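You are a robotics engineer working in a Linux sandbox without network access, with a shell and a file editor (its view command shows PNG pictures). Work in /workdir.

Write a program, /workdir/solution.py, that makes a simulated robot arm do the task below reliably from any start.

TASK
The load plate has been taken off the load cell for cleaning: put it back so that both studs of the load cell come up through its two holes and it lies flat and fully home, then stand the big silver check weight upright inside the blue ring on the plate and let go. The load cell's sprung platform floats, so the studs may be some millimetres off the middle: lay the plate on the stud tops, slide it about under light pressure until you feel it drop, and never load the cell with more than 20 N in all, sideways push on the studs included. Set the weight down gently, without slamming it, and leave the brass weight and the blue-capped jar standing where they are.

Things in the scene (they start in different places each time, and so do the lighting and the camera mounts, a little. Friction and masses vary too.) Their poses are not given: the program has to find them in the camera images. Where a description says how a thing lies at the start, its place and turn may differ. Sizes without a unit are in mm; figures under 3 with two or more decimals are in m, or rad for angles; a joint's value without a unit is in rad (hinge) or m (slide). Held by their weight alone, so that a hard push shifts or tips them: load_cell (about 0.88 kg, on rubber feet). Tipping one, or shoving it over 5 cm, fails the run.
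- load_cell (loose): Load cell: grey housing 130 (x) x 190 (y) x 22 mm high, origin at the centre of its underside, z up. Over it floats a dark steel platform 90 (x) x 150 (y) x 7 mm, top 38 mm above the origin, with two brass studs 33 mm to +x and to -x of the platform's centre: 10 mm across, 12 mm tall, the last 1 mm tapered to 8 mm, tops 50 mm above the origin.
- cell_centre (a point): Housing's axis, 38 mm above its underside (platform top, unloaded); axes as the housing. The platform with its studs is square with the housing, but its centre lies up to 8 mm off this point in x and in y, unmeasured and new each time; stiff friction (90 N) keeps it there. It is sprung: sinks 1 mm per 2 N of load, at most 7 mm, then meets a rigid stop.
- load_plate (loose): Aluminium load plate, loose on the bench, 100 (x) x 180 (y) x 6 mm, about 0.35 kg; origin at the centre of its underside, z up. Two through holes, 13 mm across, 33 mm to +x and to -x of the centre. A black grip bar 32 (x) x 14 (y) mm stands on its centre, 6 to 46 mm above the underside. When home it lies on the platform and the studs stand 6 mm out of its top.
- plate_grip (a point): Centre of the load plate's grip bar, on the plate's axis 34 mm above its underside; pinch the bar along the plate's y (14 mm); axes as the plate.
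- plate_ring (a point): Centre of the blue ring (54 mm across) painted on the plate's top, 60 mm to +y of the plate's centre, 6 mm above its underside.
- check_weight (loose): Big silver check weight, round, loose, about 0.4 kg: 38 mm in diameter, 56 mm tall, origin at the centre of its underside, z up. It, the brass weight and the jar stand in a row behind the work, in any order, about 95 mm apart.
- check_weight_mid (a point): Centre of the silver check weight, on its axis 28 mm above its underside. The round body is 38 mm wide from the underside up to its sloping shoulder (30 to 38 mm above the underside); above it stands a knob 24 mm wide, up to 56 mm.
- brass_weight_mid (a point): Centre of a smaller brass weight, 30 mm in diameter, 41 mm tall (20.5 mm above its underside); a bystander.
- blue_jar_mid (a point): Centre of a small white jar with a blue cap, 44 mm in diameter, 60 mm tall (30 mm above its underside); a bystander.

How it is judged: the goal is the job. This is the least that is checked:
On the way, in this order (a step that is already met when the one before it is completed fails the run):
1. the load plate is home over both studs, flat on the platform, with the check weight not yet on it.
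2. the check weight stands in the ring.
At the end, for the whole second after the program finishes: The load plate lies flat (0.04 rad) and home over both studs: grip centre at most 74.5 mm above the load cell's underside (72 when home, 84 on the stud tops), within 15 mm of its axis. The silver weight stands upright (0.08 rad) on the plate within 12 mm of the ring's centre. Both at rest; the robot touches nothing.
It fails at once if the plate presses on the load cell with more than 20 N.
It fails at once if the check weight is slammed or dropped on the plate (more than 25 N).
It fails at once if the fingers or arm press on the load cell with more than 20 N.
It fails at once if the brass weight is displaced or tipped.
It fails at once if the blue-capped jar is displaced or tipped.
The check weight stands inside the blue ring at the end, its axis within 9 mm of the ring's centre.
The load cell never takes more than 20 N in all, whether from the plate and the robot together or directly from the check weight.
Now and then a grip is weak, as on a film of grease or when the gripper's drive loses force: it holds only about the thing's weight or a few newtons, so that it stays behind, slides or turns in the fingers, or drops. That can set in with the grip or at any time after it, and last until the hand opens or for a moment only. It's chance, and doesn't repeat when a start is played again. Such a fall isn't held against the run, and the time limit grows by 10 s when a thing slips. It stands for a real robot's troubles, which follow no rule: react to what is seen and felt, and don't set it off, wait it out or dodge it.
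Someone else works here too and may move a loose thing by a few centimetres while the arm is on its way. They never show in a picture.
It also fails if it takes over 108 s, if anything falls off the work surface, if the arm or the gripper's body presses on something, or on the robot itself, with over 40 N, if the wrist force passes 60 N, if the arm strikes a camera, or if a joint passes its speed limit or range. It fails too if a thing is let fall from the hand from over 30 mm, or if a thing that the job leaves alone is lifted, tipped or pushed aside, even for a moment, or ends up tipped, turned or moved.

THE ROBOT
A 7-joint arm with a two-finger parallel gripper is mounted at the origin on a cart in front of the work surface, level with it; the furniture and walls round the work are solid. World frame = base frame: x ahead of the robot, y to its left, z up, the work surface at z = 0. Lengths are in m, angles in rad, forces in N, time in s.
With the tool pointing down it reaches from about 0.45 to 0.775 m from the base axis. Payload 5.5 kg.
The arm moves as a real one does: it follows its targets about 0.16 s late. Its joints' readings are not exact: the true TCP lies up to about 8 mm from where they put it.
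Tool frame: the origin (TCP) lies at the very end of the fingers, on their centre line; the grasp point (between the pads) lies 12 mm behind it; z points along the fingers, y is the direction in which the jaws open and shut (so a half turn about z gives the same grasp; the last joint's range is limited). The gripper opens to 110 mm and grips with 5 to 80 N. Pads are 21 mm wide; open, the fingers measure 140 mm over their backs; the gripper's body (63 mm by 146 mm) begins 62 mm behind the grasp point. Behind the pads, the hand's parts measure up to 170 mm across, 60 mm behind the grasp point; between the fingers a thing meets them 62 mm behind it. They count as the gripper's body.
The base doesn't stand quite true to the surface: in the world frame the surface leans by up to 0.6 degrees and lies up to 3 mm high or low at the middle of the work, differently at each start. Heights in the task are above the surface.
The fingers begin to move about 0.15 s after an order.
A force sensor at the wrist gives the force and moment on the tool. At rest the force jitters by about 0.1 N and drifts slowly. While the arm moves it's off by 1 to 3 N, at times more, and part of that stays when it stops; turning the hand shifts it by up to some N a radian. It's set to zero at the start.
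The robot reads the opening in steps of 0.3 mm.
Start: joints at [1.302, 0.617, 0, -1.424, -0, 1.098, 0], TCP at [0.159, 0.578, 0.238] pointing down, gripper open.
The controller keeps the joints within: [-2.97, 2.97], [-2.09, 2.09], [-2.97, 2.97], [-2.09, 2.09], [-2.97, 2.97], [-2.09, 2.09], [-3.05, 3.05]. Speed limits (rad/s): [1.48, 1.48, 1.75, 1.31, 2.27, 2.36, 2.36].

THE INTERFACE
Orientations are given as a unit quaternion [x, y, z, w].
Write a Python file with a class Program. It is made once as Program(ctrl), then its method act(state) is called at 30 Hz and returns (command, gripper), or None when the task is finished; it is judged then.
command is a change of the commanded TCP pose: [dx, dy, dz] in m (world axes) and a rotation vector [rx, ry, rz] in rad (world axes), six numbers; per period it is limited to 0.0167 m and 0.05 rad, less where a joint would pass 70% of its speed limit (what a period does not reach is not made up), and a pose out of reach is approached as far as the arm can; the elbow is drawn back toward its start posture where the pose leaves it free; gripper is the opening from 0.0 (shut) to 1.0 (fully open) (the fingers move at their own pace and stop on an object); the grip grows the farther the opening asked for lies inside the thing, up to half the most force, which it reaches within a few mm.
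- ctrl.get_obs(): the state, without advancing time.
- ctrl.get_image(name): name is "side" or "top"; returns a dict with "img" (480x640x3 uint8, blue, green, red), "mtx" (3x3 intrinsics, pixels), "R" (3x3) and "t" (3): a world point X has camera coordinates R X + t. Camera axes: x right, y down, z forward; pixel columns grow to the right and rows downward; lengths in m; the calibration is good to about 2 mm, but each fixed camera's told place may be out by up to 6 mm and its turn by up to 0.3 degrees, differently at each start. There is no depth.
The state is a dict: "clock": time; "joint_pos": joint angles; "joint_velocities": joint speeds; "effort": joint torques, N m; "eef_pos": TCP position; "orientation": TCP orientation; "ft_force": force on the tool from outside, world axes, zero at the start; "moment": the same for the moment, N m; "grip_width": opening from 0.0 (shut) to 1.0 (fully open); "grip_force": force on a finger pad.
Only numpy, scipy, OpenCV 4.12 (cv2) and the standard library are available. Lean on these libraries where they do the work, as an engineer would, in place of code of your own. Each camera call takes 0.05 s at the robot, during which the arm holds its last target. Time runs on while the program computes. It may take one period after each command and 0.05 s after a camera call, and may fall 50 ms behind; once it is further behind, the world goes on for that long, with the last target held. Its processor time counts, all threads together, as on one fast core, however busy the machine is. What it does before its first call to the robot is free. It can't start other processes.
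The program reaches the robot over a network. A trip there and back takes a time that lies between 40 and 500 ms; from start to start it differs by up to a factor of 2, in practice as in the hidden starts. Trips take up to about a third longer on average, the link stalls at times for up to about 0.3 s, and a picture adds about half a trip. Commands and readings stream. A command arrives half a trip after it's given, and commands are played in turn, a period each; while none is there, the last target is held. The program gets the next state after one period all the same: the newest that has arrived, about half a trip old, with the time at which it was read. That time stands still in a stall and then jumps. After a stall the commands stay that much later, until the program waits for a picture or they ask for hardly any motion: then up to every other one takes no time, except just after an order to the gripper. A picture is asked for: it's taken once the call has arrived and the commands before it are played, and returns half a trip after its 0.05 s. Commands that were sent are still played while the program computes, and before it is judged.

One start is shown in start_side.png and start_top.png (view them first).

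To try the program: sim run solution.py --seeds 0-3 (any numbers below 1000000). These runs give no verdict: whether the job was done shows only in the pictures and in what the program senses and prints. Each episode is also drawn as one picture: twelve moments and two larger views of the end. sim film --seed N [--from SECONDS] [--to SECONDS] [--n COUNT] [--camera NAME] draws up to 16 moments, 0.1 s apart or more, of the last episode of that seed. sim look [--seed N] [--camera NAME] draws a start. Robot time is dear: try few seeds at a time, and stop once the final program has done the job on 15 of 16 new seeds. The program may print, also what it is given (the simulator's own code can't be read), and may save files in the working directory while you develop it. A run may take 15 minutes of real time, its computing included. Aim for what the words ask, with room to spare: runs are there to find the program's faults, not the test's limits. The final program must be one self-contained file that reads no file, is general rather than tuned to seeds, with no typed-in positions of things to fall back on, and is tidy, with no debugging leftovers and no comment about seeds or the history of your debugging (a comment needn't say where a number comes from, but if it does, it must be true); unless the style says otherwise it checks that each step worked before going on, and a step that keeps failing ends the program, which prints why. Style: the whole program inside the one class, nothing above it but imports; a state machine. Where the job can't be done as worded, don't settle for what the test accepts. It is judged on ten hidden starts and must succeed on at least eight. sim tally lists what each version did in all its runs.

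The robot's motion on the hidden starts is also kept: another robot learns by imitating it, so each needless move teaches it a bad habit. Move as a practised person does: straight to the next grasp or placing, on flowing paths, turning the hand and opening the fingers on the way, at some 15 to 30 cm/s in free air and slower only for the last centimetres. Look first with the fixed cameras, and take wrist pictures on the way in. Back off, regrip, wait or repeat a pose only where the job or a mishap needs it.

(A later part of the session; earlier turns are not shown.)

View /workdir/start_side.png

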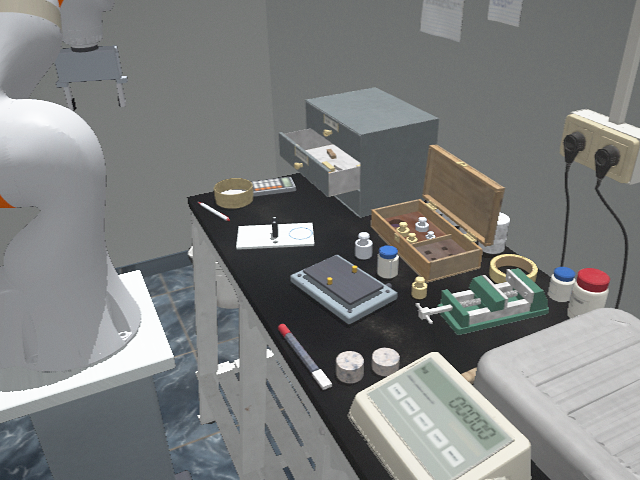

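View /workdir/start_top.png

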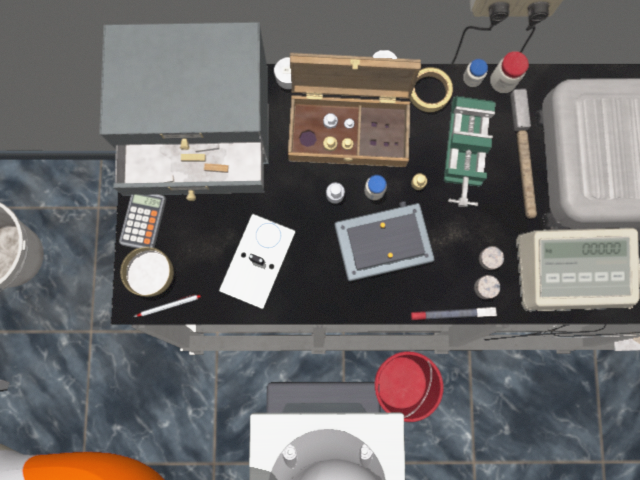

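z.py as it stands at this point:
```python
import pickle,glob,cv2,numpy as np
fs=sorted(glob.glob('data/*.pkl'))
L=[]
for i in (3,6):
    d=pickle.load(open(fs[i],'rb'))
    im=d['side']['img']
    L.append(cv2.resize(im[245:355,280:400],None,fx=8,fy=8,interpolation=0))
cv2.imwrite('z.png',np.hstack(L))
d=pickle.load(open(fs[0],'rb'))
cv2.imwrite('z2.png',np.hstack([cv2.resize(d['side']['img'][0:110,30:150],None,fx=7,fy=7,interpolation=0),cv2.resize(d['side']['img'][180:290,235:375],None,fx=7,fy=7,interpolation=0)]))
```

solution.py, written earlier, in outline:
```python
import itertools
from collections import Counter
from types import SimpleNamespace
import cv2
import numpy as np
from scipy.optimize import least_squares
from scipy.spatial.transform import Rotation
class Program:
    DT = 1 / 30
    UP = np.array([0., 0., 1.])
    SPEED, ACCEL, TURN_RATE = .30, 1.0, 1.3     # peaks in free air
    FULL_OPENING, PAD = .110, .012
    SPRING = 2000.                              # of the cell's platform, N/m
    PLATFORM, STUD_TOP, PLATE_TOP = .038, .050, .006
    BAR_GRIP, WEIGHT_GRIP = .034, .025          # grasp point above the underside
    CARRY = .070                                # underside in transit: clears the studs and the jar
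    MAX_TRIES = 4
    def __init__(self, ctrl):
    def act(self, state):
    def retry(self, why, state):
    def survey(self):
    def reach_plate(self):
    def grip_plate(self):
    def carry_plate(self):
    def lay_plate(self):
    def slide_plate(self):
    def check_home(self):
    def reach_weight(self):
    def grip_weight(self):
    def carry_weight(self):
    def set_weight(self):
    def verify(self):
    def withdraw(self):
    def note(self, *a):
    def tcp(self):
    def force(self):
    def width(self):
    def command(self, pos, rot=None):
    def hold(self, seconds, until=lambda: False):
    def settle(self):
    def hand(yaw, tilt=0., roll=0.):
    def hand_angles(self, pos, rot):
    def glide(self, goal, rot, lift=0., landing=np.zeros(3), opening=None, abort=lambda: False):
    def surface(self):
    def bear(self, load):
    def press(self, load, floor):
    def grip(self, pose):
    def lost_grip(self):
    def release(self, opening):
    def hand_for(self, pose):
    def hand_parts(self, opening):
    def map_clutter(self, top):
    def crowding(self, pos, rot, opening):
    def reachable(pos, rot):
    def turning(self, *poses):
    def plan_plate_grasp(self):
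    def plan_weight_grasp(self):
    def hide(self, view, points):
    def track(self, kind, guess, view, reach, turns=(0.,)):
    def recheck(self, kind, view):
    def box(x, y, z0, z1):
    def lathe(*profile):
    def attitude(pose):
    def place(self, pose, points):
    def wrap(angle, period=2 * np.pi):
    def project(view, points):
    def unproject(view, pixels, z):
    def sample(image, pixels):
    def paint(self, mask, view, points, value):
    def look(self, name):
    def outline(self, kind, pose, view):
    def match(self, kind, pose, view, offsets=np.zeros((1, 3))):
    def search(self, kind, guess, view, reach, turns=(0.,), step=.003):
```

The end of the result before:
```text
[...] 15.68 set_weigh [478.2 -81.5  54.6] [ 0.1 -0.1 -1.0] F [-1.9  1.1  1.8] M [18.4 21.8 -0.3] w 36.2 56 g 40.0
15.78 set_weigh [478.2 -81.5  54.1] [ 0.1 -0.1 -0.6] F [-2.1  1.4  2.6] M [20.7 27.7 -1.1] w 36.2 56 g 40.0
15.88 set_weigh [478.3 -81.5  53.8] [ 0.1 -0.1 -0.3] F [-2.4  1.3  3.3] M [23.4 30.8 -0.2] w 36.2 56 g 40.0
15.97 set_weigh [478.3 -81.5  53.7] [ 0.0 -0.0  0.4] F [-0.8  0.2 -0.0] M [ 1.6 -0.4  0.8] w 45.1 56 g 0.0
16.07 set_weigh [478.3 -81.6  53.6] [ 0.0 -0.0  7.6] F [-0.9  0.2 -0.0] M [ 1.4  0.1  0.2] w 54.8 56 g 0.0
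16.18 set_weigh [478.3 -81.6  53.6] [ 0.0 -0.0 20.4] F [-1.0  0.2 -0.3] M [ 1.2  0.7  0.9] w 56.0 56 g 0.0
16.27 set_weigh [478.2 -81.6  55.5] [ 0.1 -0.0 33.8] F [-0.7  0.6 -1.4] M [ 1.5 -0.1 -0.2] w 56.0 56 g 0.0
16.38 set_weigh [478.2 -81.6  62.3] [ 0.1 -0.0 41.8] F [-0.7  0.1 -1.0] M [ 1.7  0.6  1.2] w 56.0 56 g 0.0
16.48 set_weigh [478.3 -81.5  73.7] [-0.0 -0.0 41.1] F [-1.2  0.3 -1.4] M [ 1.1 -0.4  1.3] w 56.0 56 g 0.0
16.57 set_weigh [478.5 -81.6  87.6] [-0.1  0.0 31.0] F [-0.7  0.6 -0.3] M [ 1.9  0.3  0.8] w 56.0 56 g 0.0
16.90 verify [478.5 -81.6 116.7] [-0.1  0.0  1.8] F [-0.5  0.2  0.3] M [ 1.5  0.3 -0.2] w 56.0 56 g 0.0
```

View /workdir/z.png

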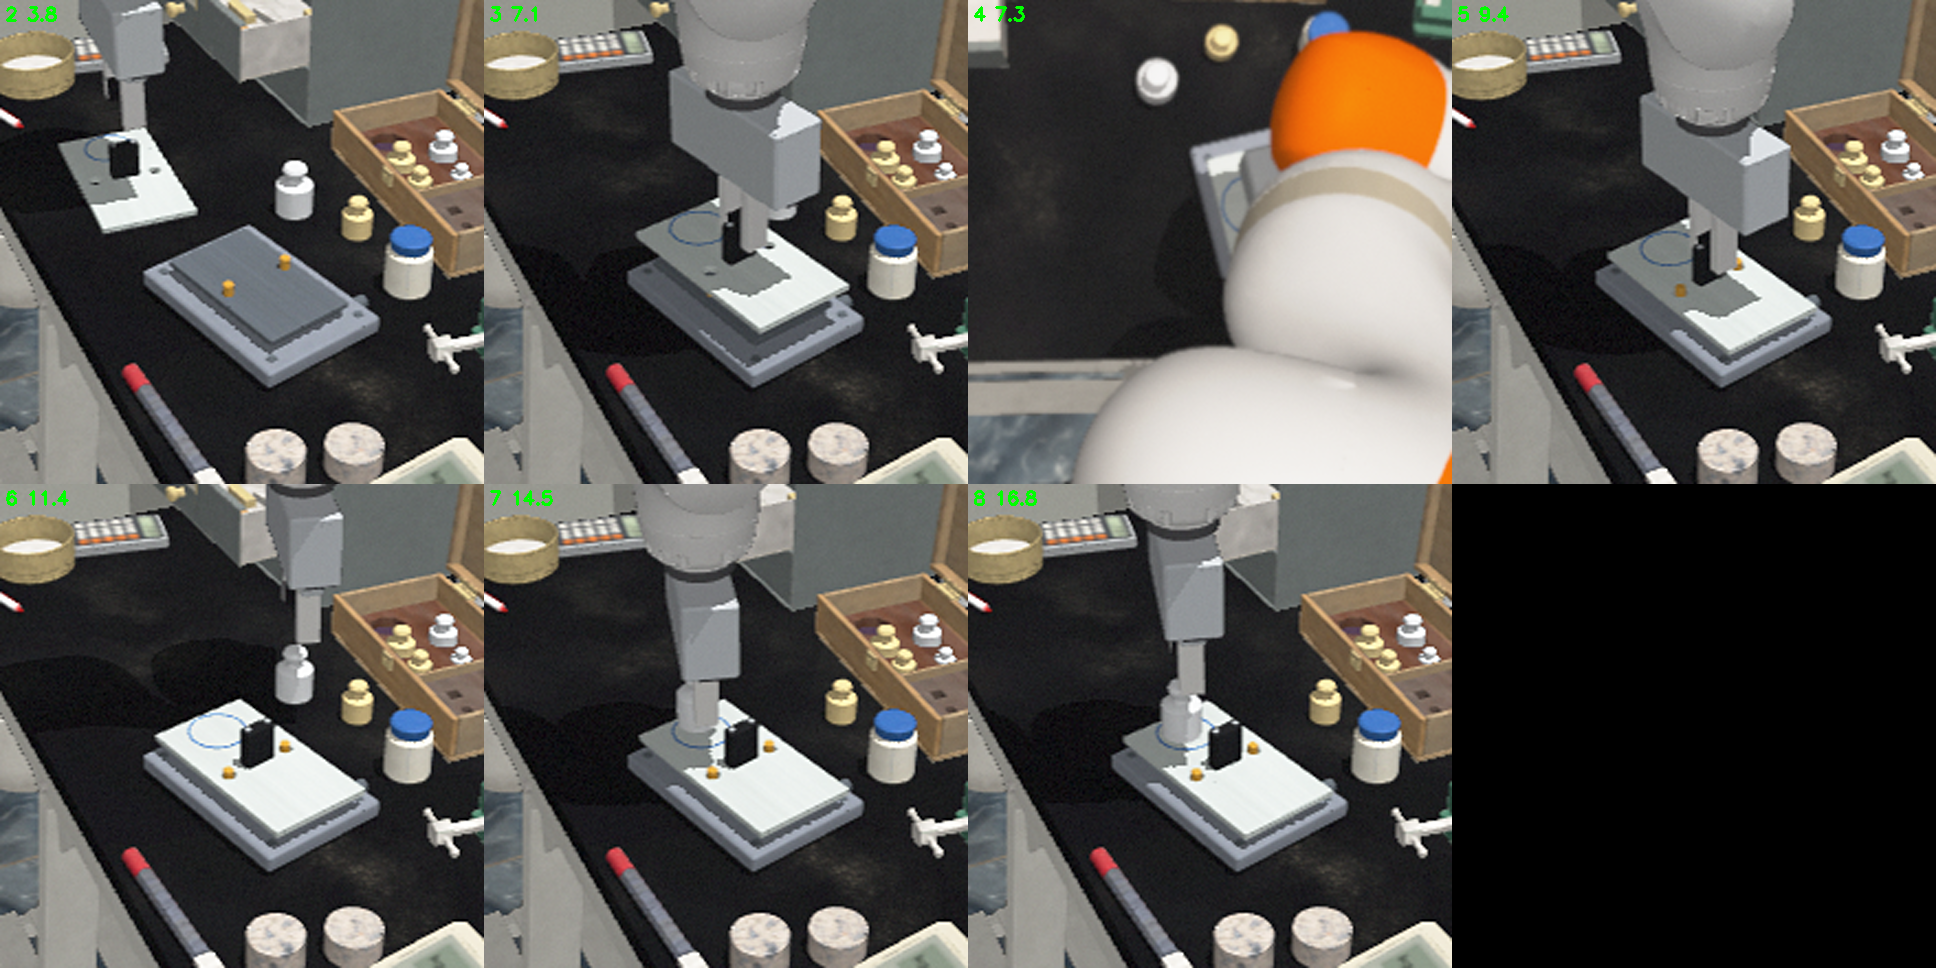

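```bash
cd /workdir; cat > z.py <<'E'
import pickle,cv2,numpy as np
from solution import *
L=pickle.load(open('logs/18288.pkl','rb'))
class C:
    def get_image(s,n): return s.r
    def get_obs(s): return s.st
c=C();P=Program(c);P.shift=L['vars']['shift']
ims=[]
for i in (3,5,7):
    n,c.r,c.st=L['img'][i];P.rot=Rotation.from_quat(c.st['orientation'])
    v=P.look('side')
    im=cv2.resize(v.img,None,fx=8,fy=8,interpolation=cv2.INTER_CUBIC)
    for part in P.hand_parts(P.width):
        for u in P.project(v,P.rot.apply(part)+P.tcp+[0.008,-.003,0]): cv2.circle(im,tuple(np.round(u*8+3.5).astype(int)),3,(0,0,255),-1)
    u=(P.project(v,P.tcp)*8).astype(int)
    ims.append(im[u[1]-700:u[1]+200,u[0]-300:u[0]+340])
cv2.imwrite('z.png',np.hstack(ims))
E
python3 z.py
```

View /workdir/z.png

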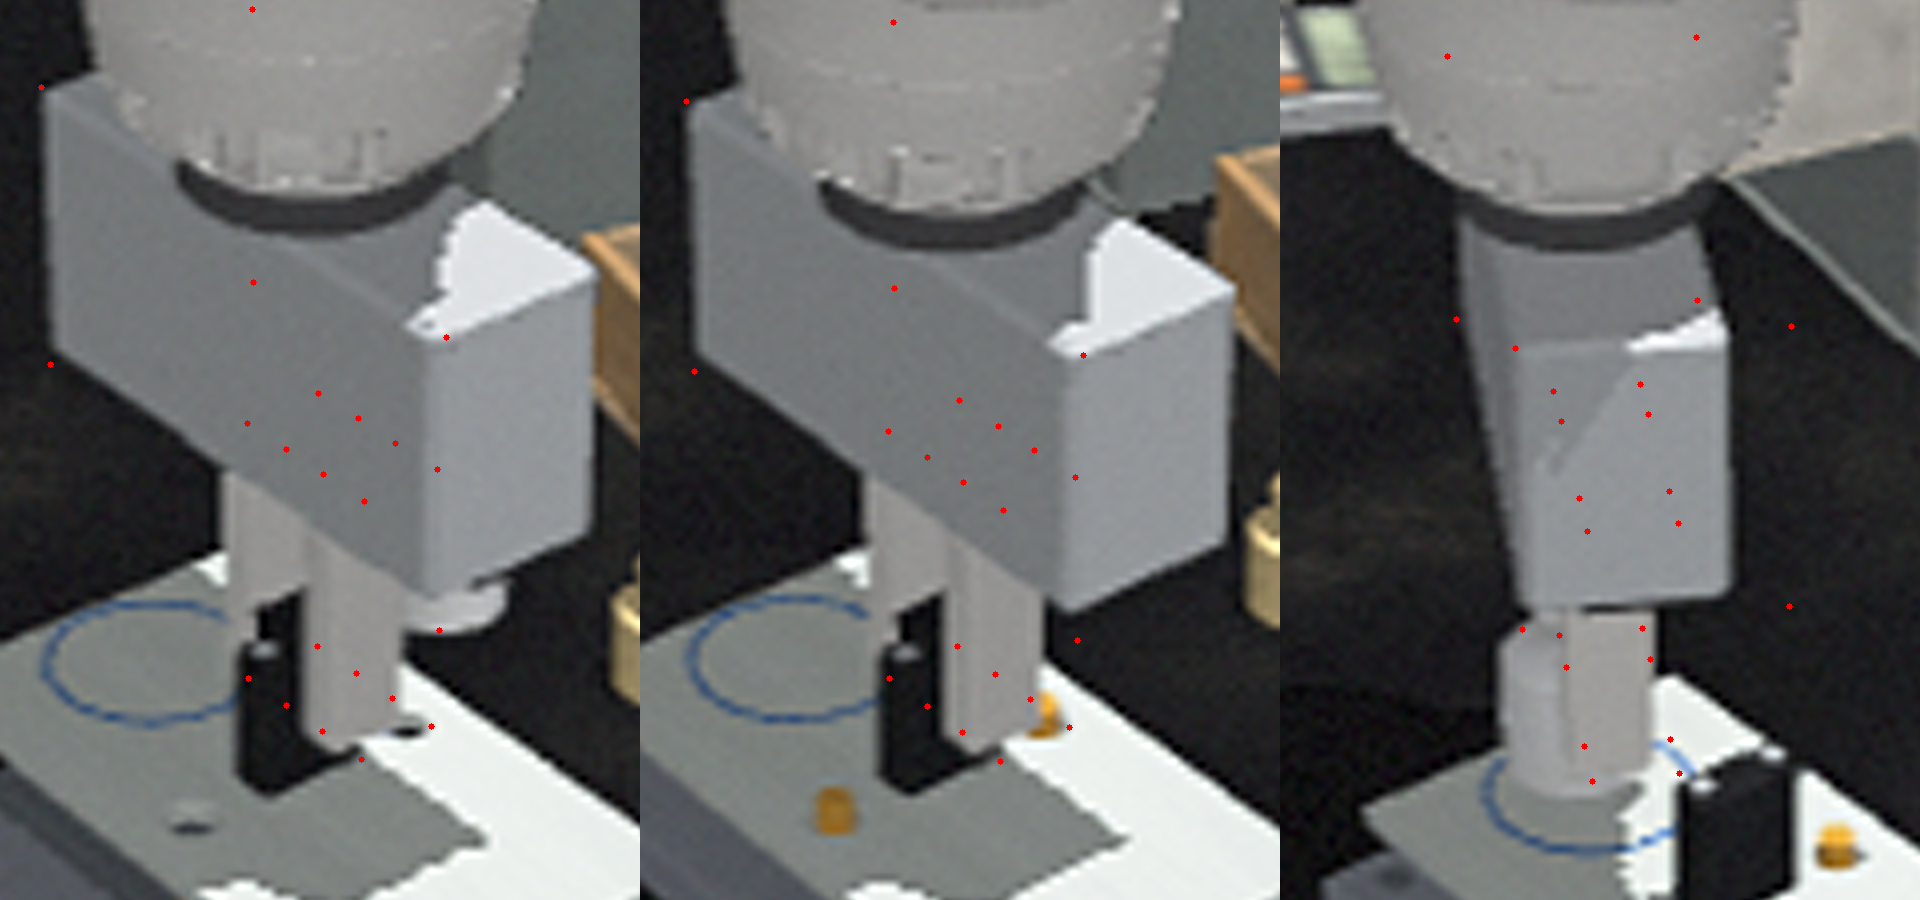

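```bash
cd /workdir; cat > z.py <<'E'
import pickle,cv2,numpy as np,glob
from solution import *
from scipy.optimize import minimize
np.set_printoptions(precision=1,suppress=True)
L=pickle.load(open('logs/18288.pkl','rb'))
class C:
    def get_image(s,n): return s.r
    def get_obs(s): return s.st
c=C();P=Program(c);P.shift=L['vars']['shift']
V=[]
for i in (2,3,5,6,7,8):
    n,c.r,c.st=L['img'][i];P.rot=Rotation.from_quat(c.st['orientation'])
    v=P.look('side');V.append((v,np.r_[P.tcp,P.rot.as_euler('xyz')],P.width))
def model(d,w):
    bx,by,z0,z1,fx,y0,y1=d/1e3
    f=P.box(fx,y1-y0,-z0,0);s=np.array([0,w/2+(y0+y1)/2,0])
    return [(f+s,1),(f-s,1),(P.box(bx,by,-z1,-z0),1),(P.lathe((.033,-.15),(.05,-.18),(.05,-.25)),0)]
def pts(x,k):
    v,p,w=V[k];P.models['hand']=model(x[:7],w)
    lat=v.P[0,:3]-v.P[2,:3]*316;lat/=np.linalg.norm(lat)
    q=p.copy();q[:3]+=(lat*x[7+2*k]+P.UP*x[8+2*k])/1e3
    a,n=P.outline('hand',q,v);return P.project(v,P.place(q,a)),n
def sc(x,k):
    u,n=pts(x,k);g=V[k][0].grey
    d=P.sample(g,(u-.7*n)[None])-P.sample(g,(u+.7*n)[None]);return np.sqrt(np.abs(d)+4).mean()
x=np.r_[50,146,77,149,20,2,12,[7,0]*6].astype(float)
for it in range(4):
    for j in list(range(7,19))+list(range(7)):
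        ks=range(6) if j<7 else [(j-7)//2]
        o=np.arange(-4,4.1,.5)/(1+it//2);s=[sum(sc(x+np.eye(19)[j]*a,k) for k in ks) for a in o];x[j]+=o[np.argmax(s)]
    print(x)
ims=[]
for k in range(6):
    v=V[k][0];im=cv2.resize(v.img,None,fx=5,fy=5,interpolation=cv2.INTER_CUBIC)
    for u in pts(x,k)[0]: cv2.circle(im,tuple(np.round(u*5+2).astype(int)),1,(0,0,255),-1)
    u=(P.project(v,V[k][1][:3])*5).astype(int);ims.append(im[u[1]-450:u[1]+100,u[0]-250:u[0]+250])
cv2.imwrite('z.png',np.vstack([np.hstack(ims[:3]),np.hstack(ims[3:])]))
E
python3 z.py
```

View /workdir/z.png

```text
[ 48.  142.   75.  145.   22.    1.5  12.    7.    0.    3.    0.    3.
   1.5   5.5   3.5   3.    1.5   3.   -4. ]
[ 47.5 141.5  75.  145.5  22.    2.5  15.    5.    4.    2.    1.5   2.
   2.    3.5   7.    2.    2.5   2.   -5. ]
[ 47.  141.2  75.  144.8  22.    2.8  15.    5.2   6.    1.8   2.    1.8
   1.8   3.    7.2   2.2   2.2   2.2  -4.8]
[ 47.  141.   75.  144.8  22.    2.8  14.8   5.    7.2   1.8   2.    2.
   2.    3.    6.5   2.2   2.2   2.2  -5. ]
```

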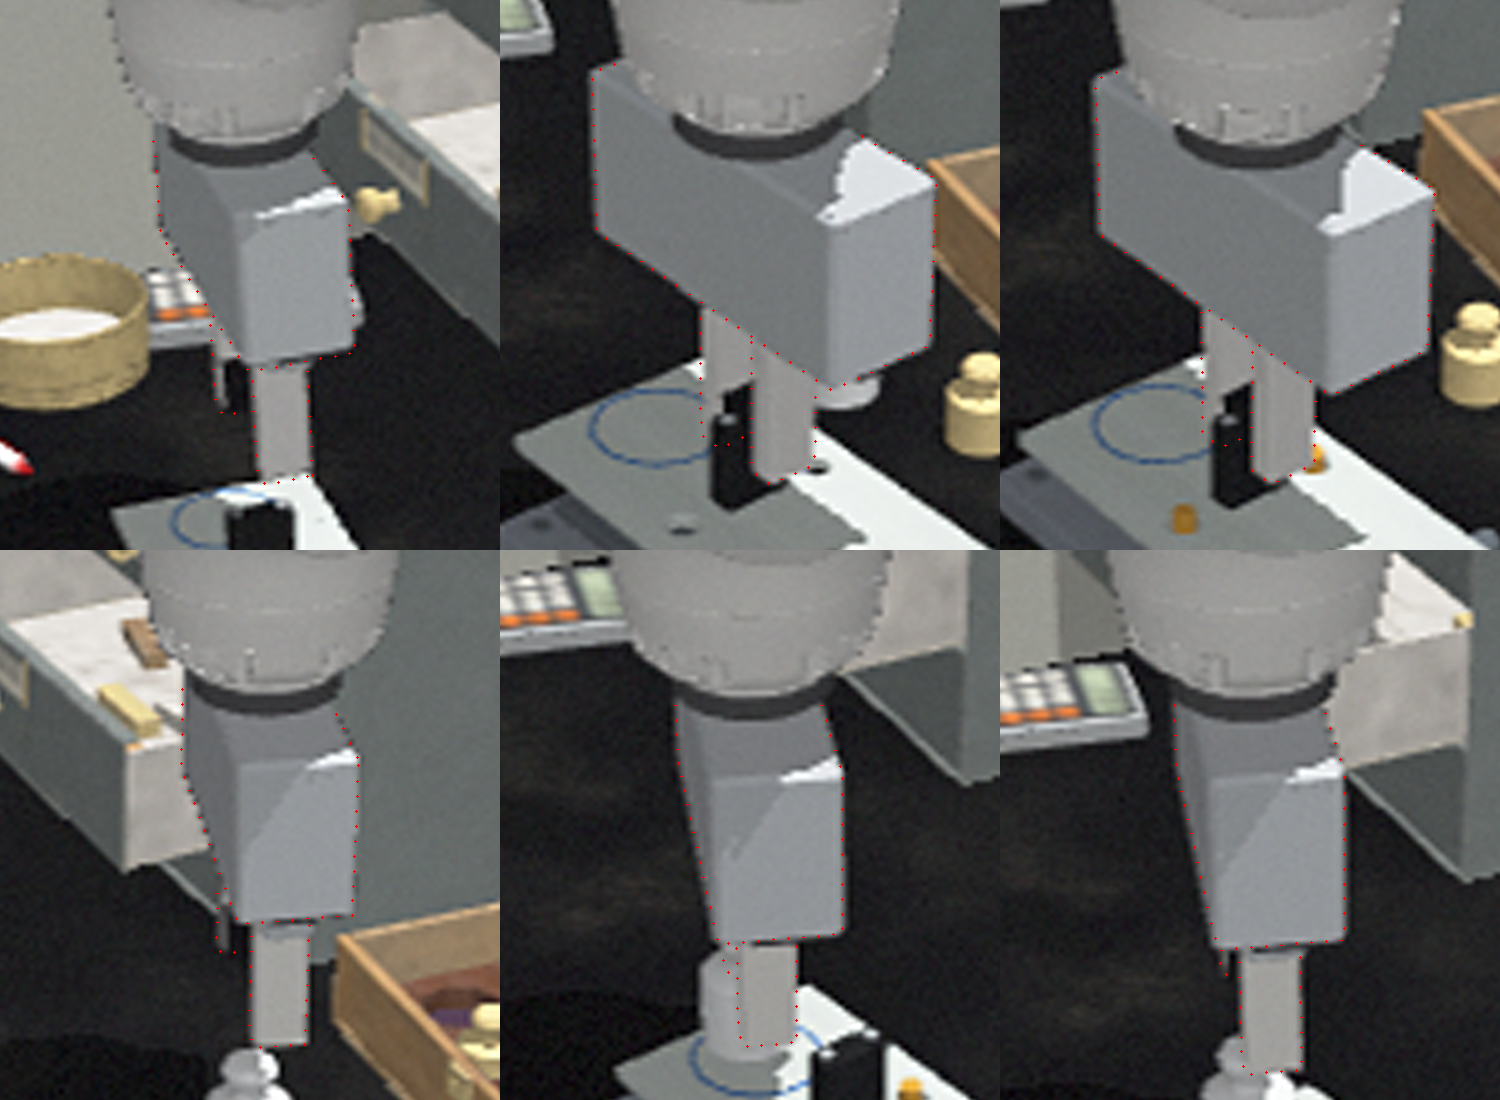

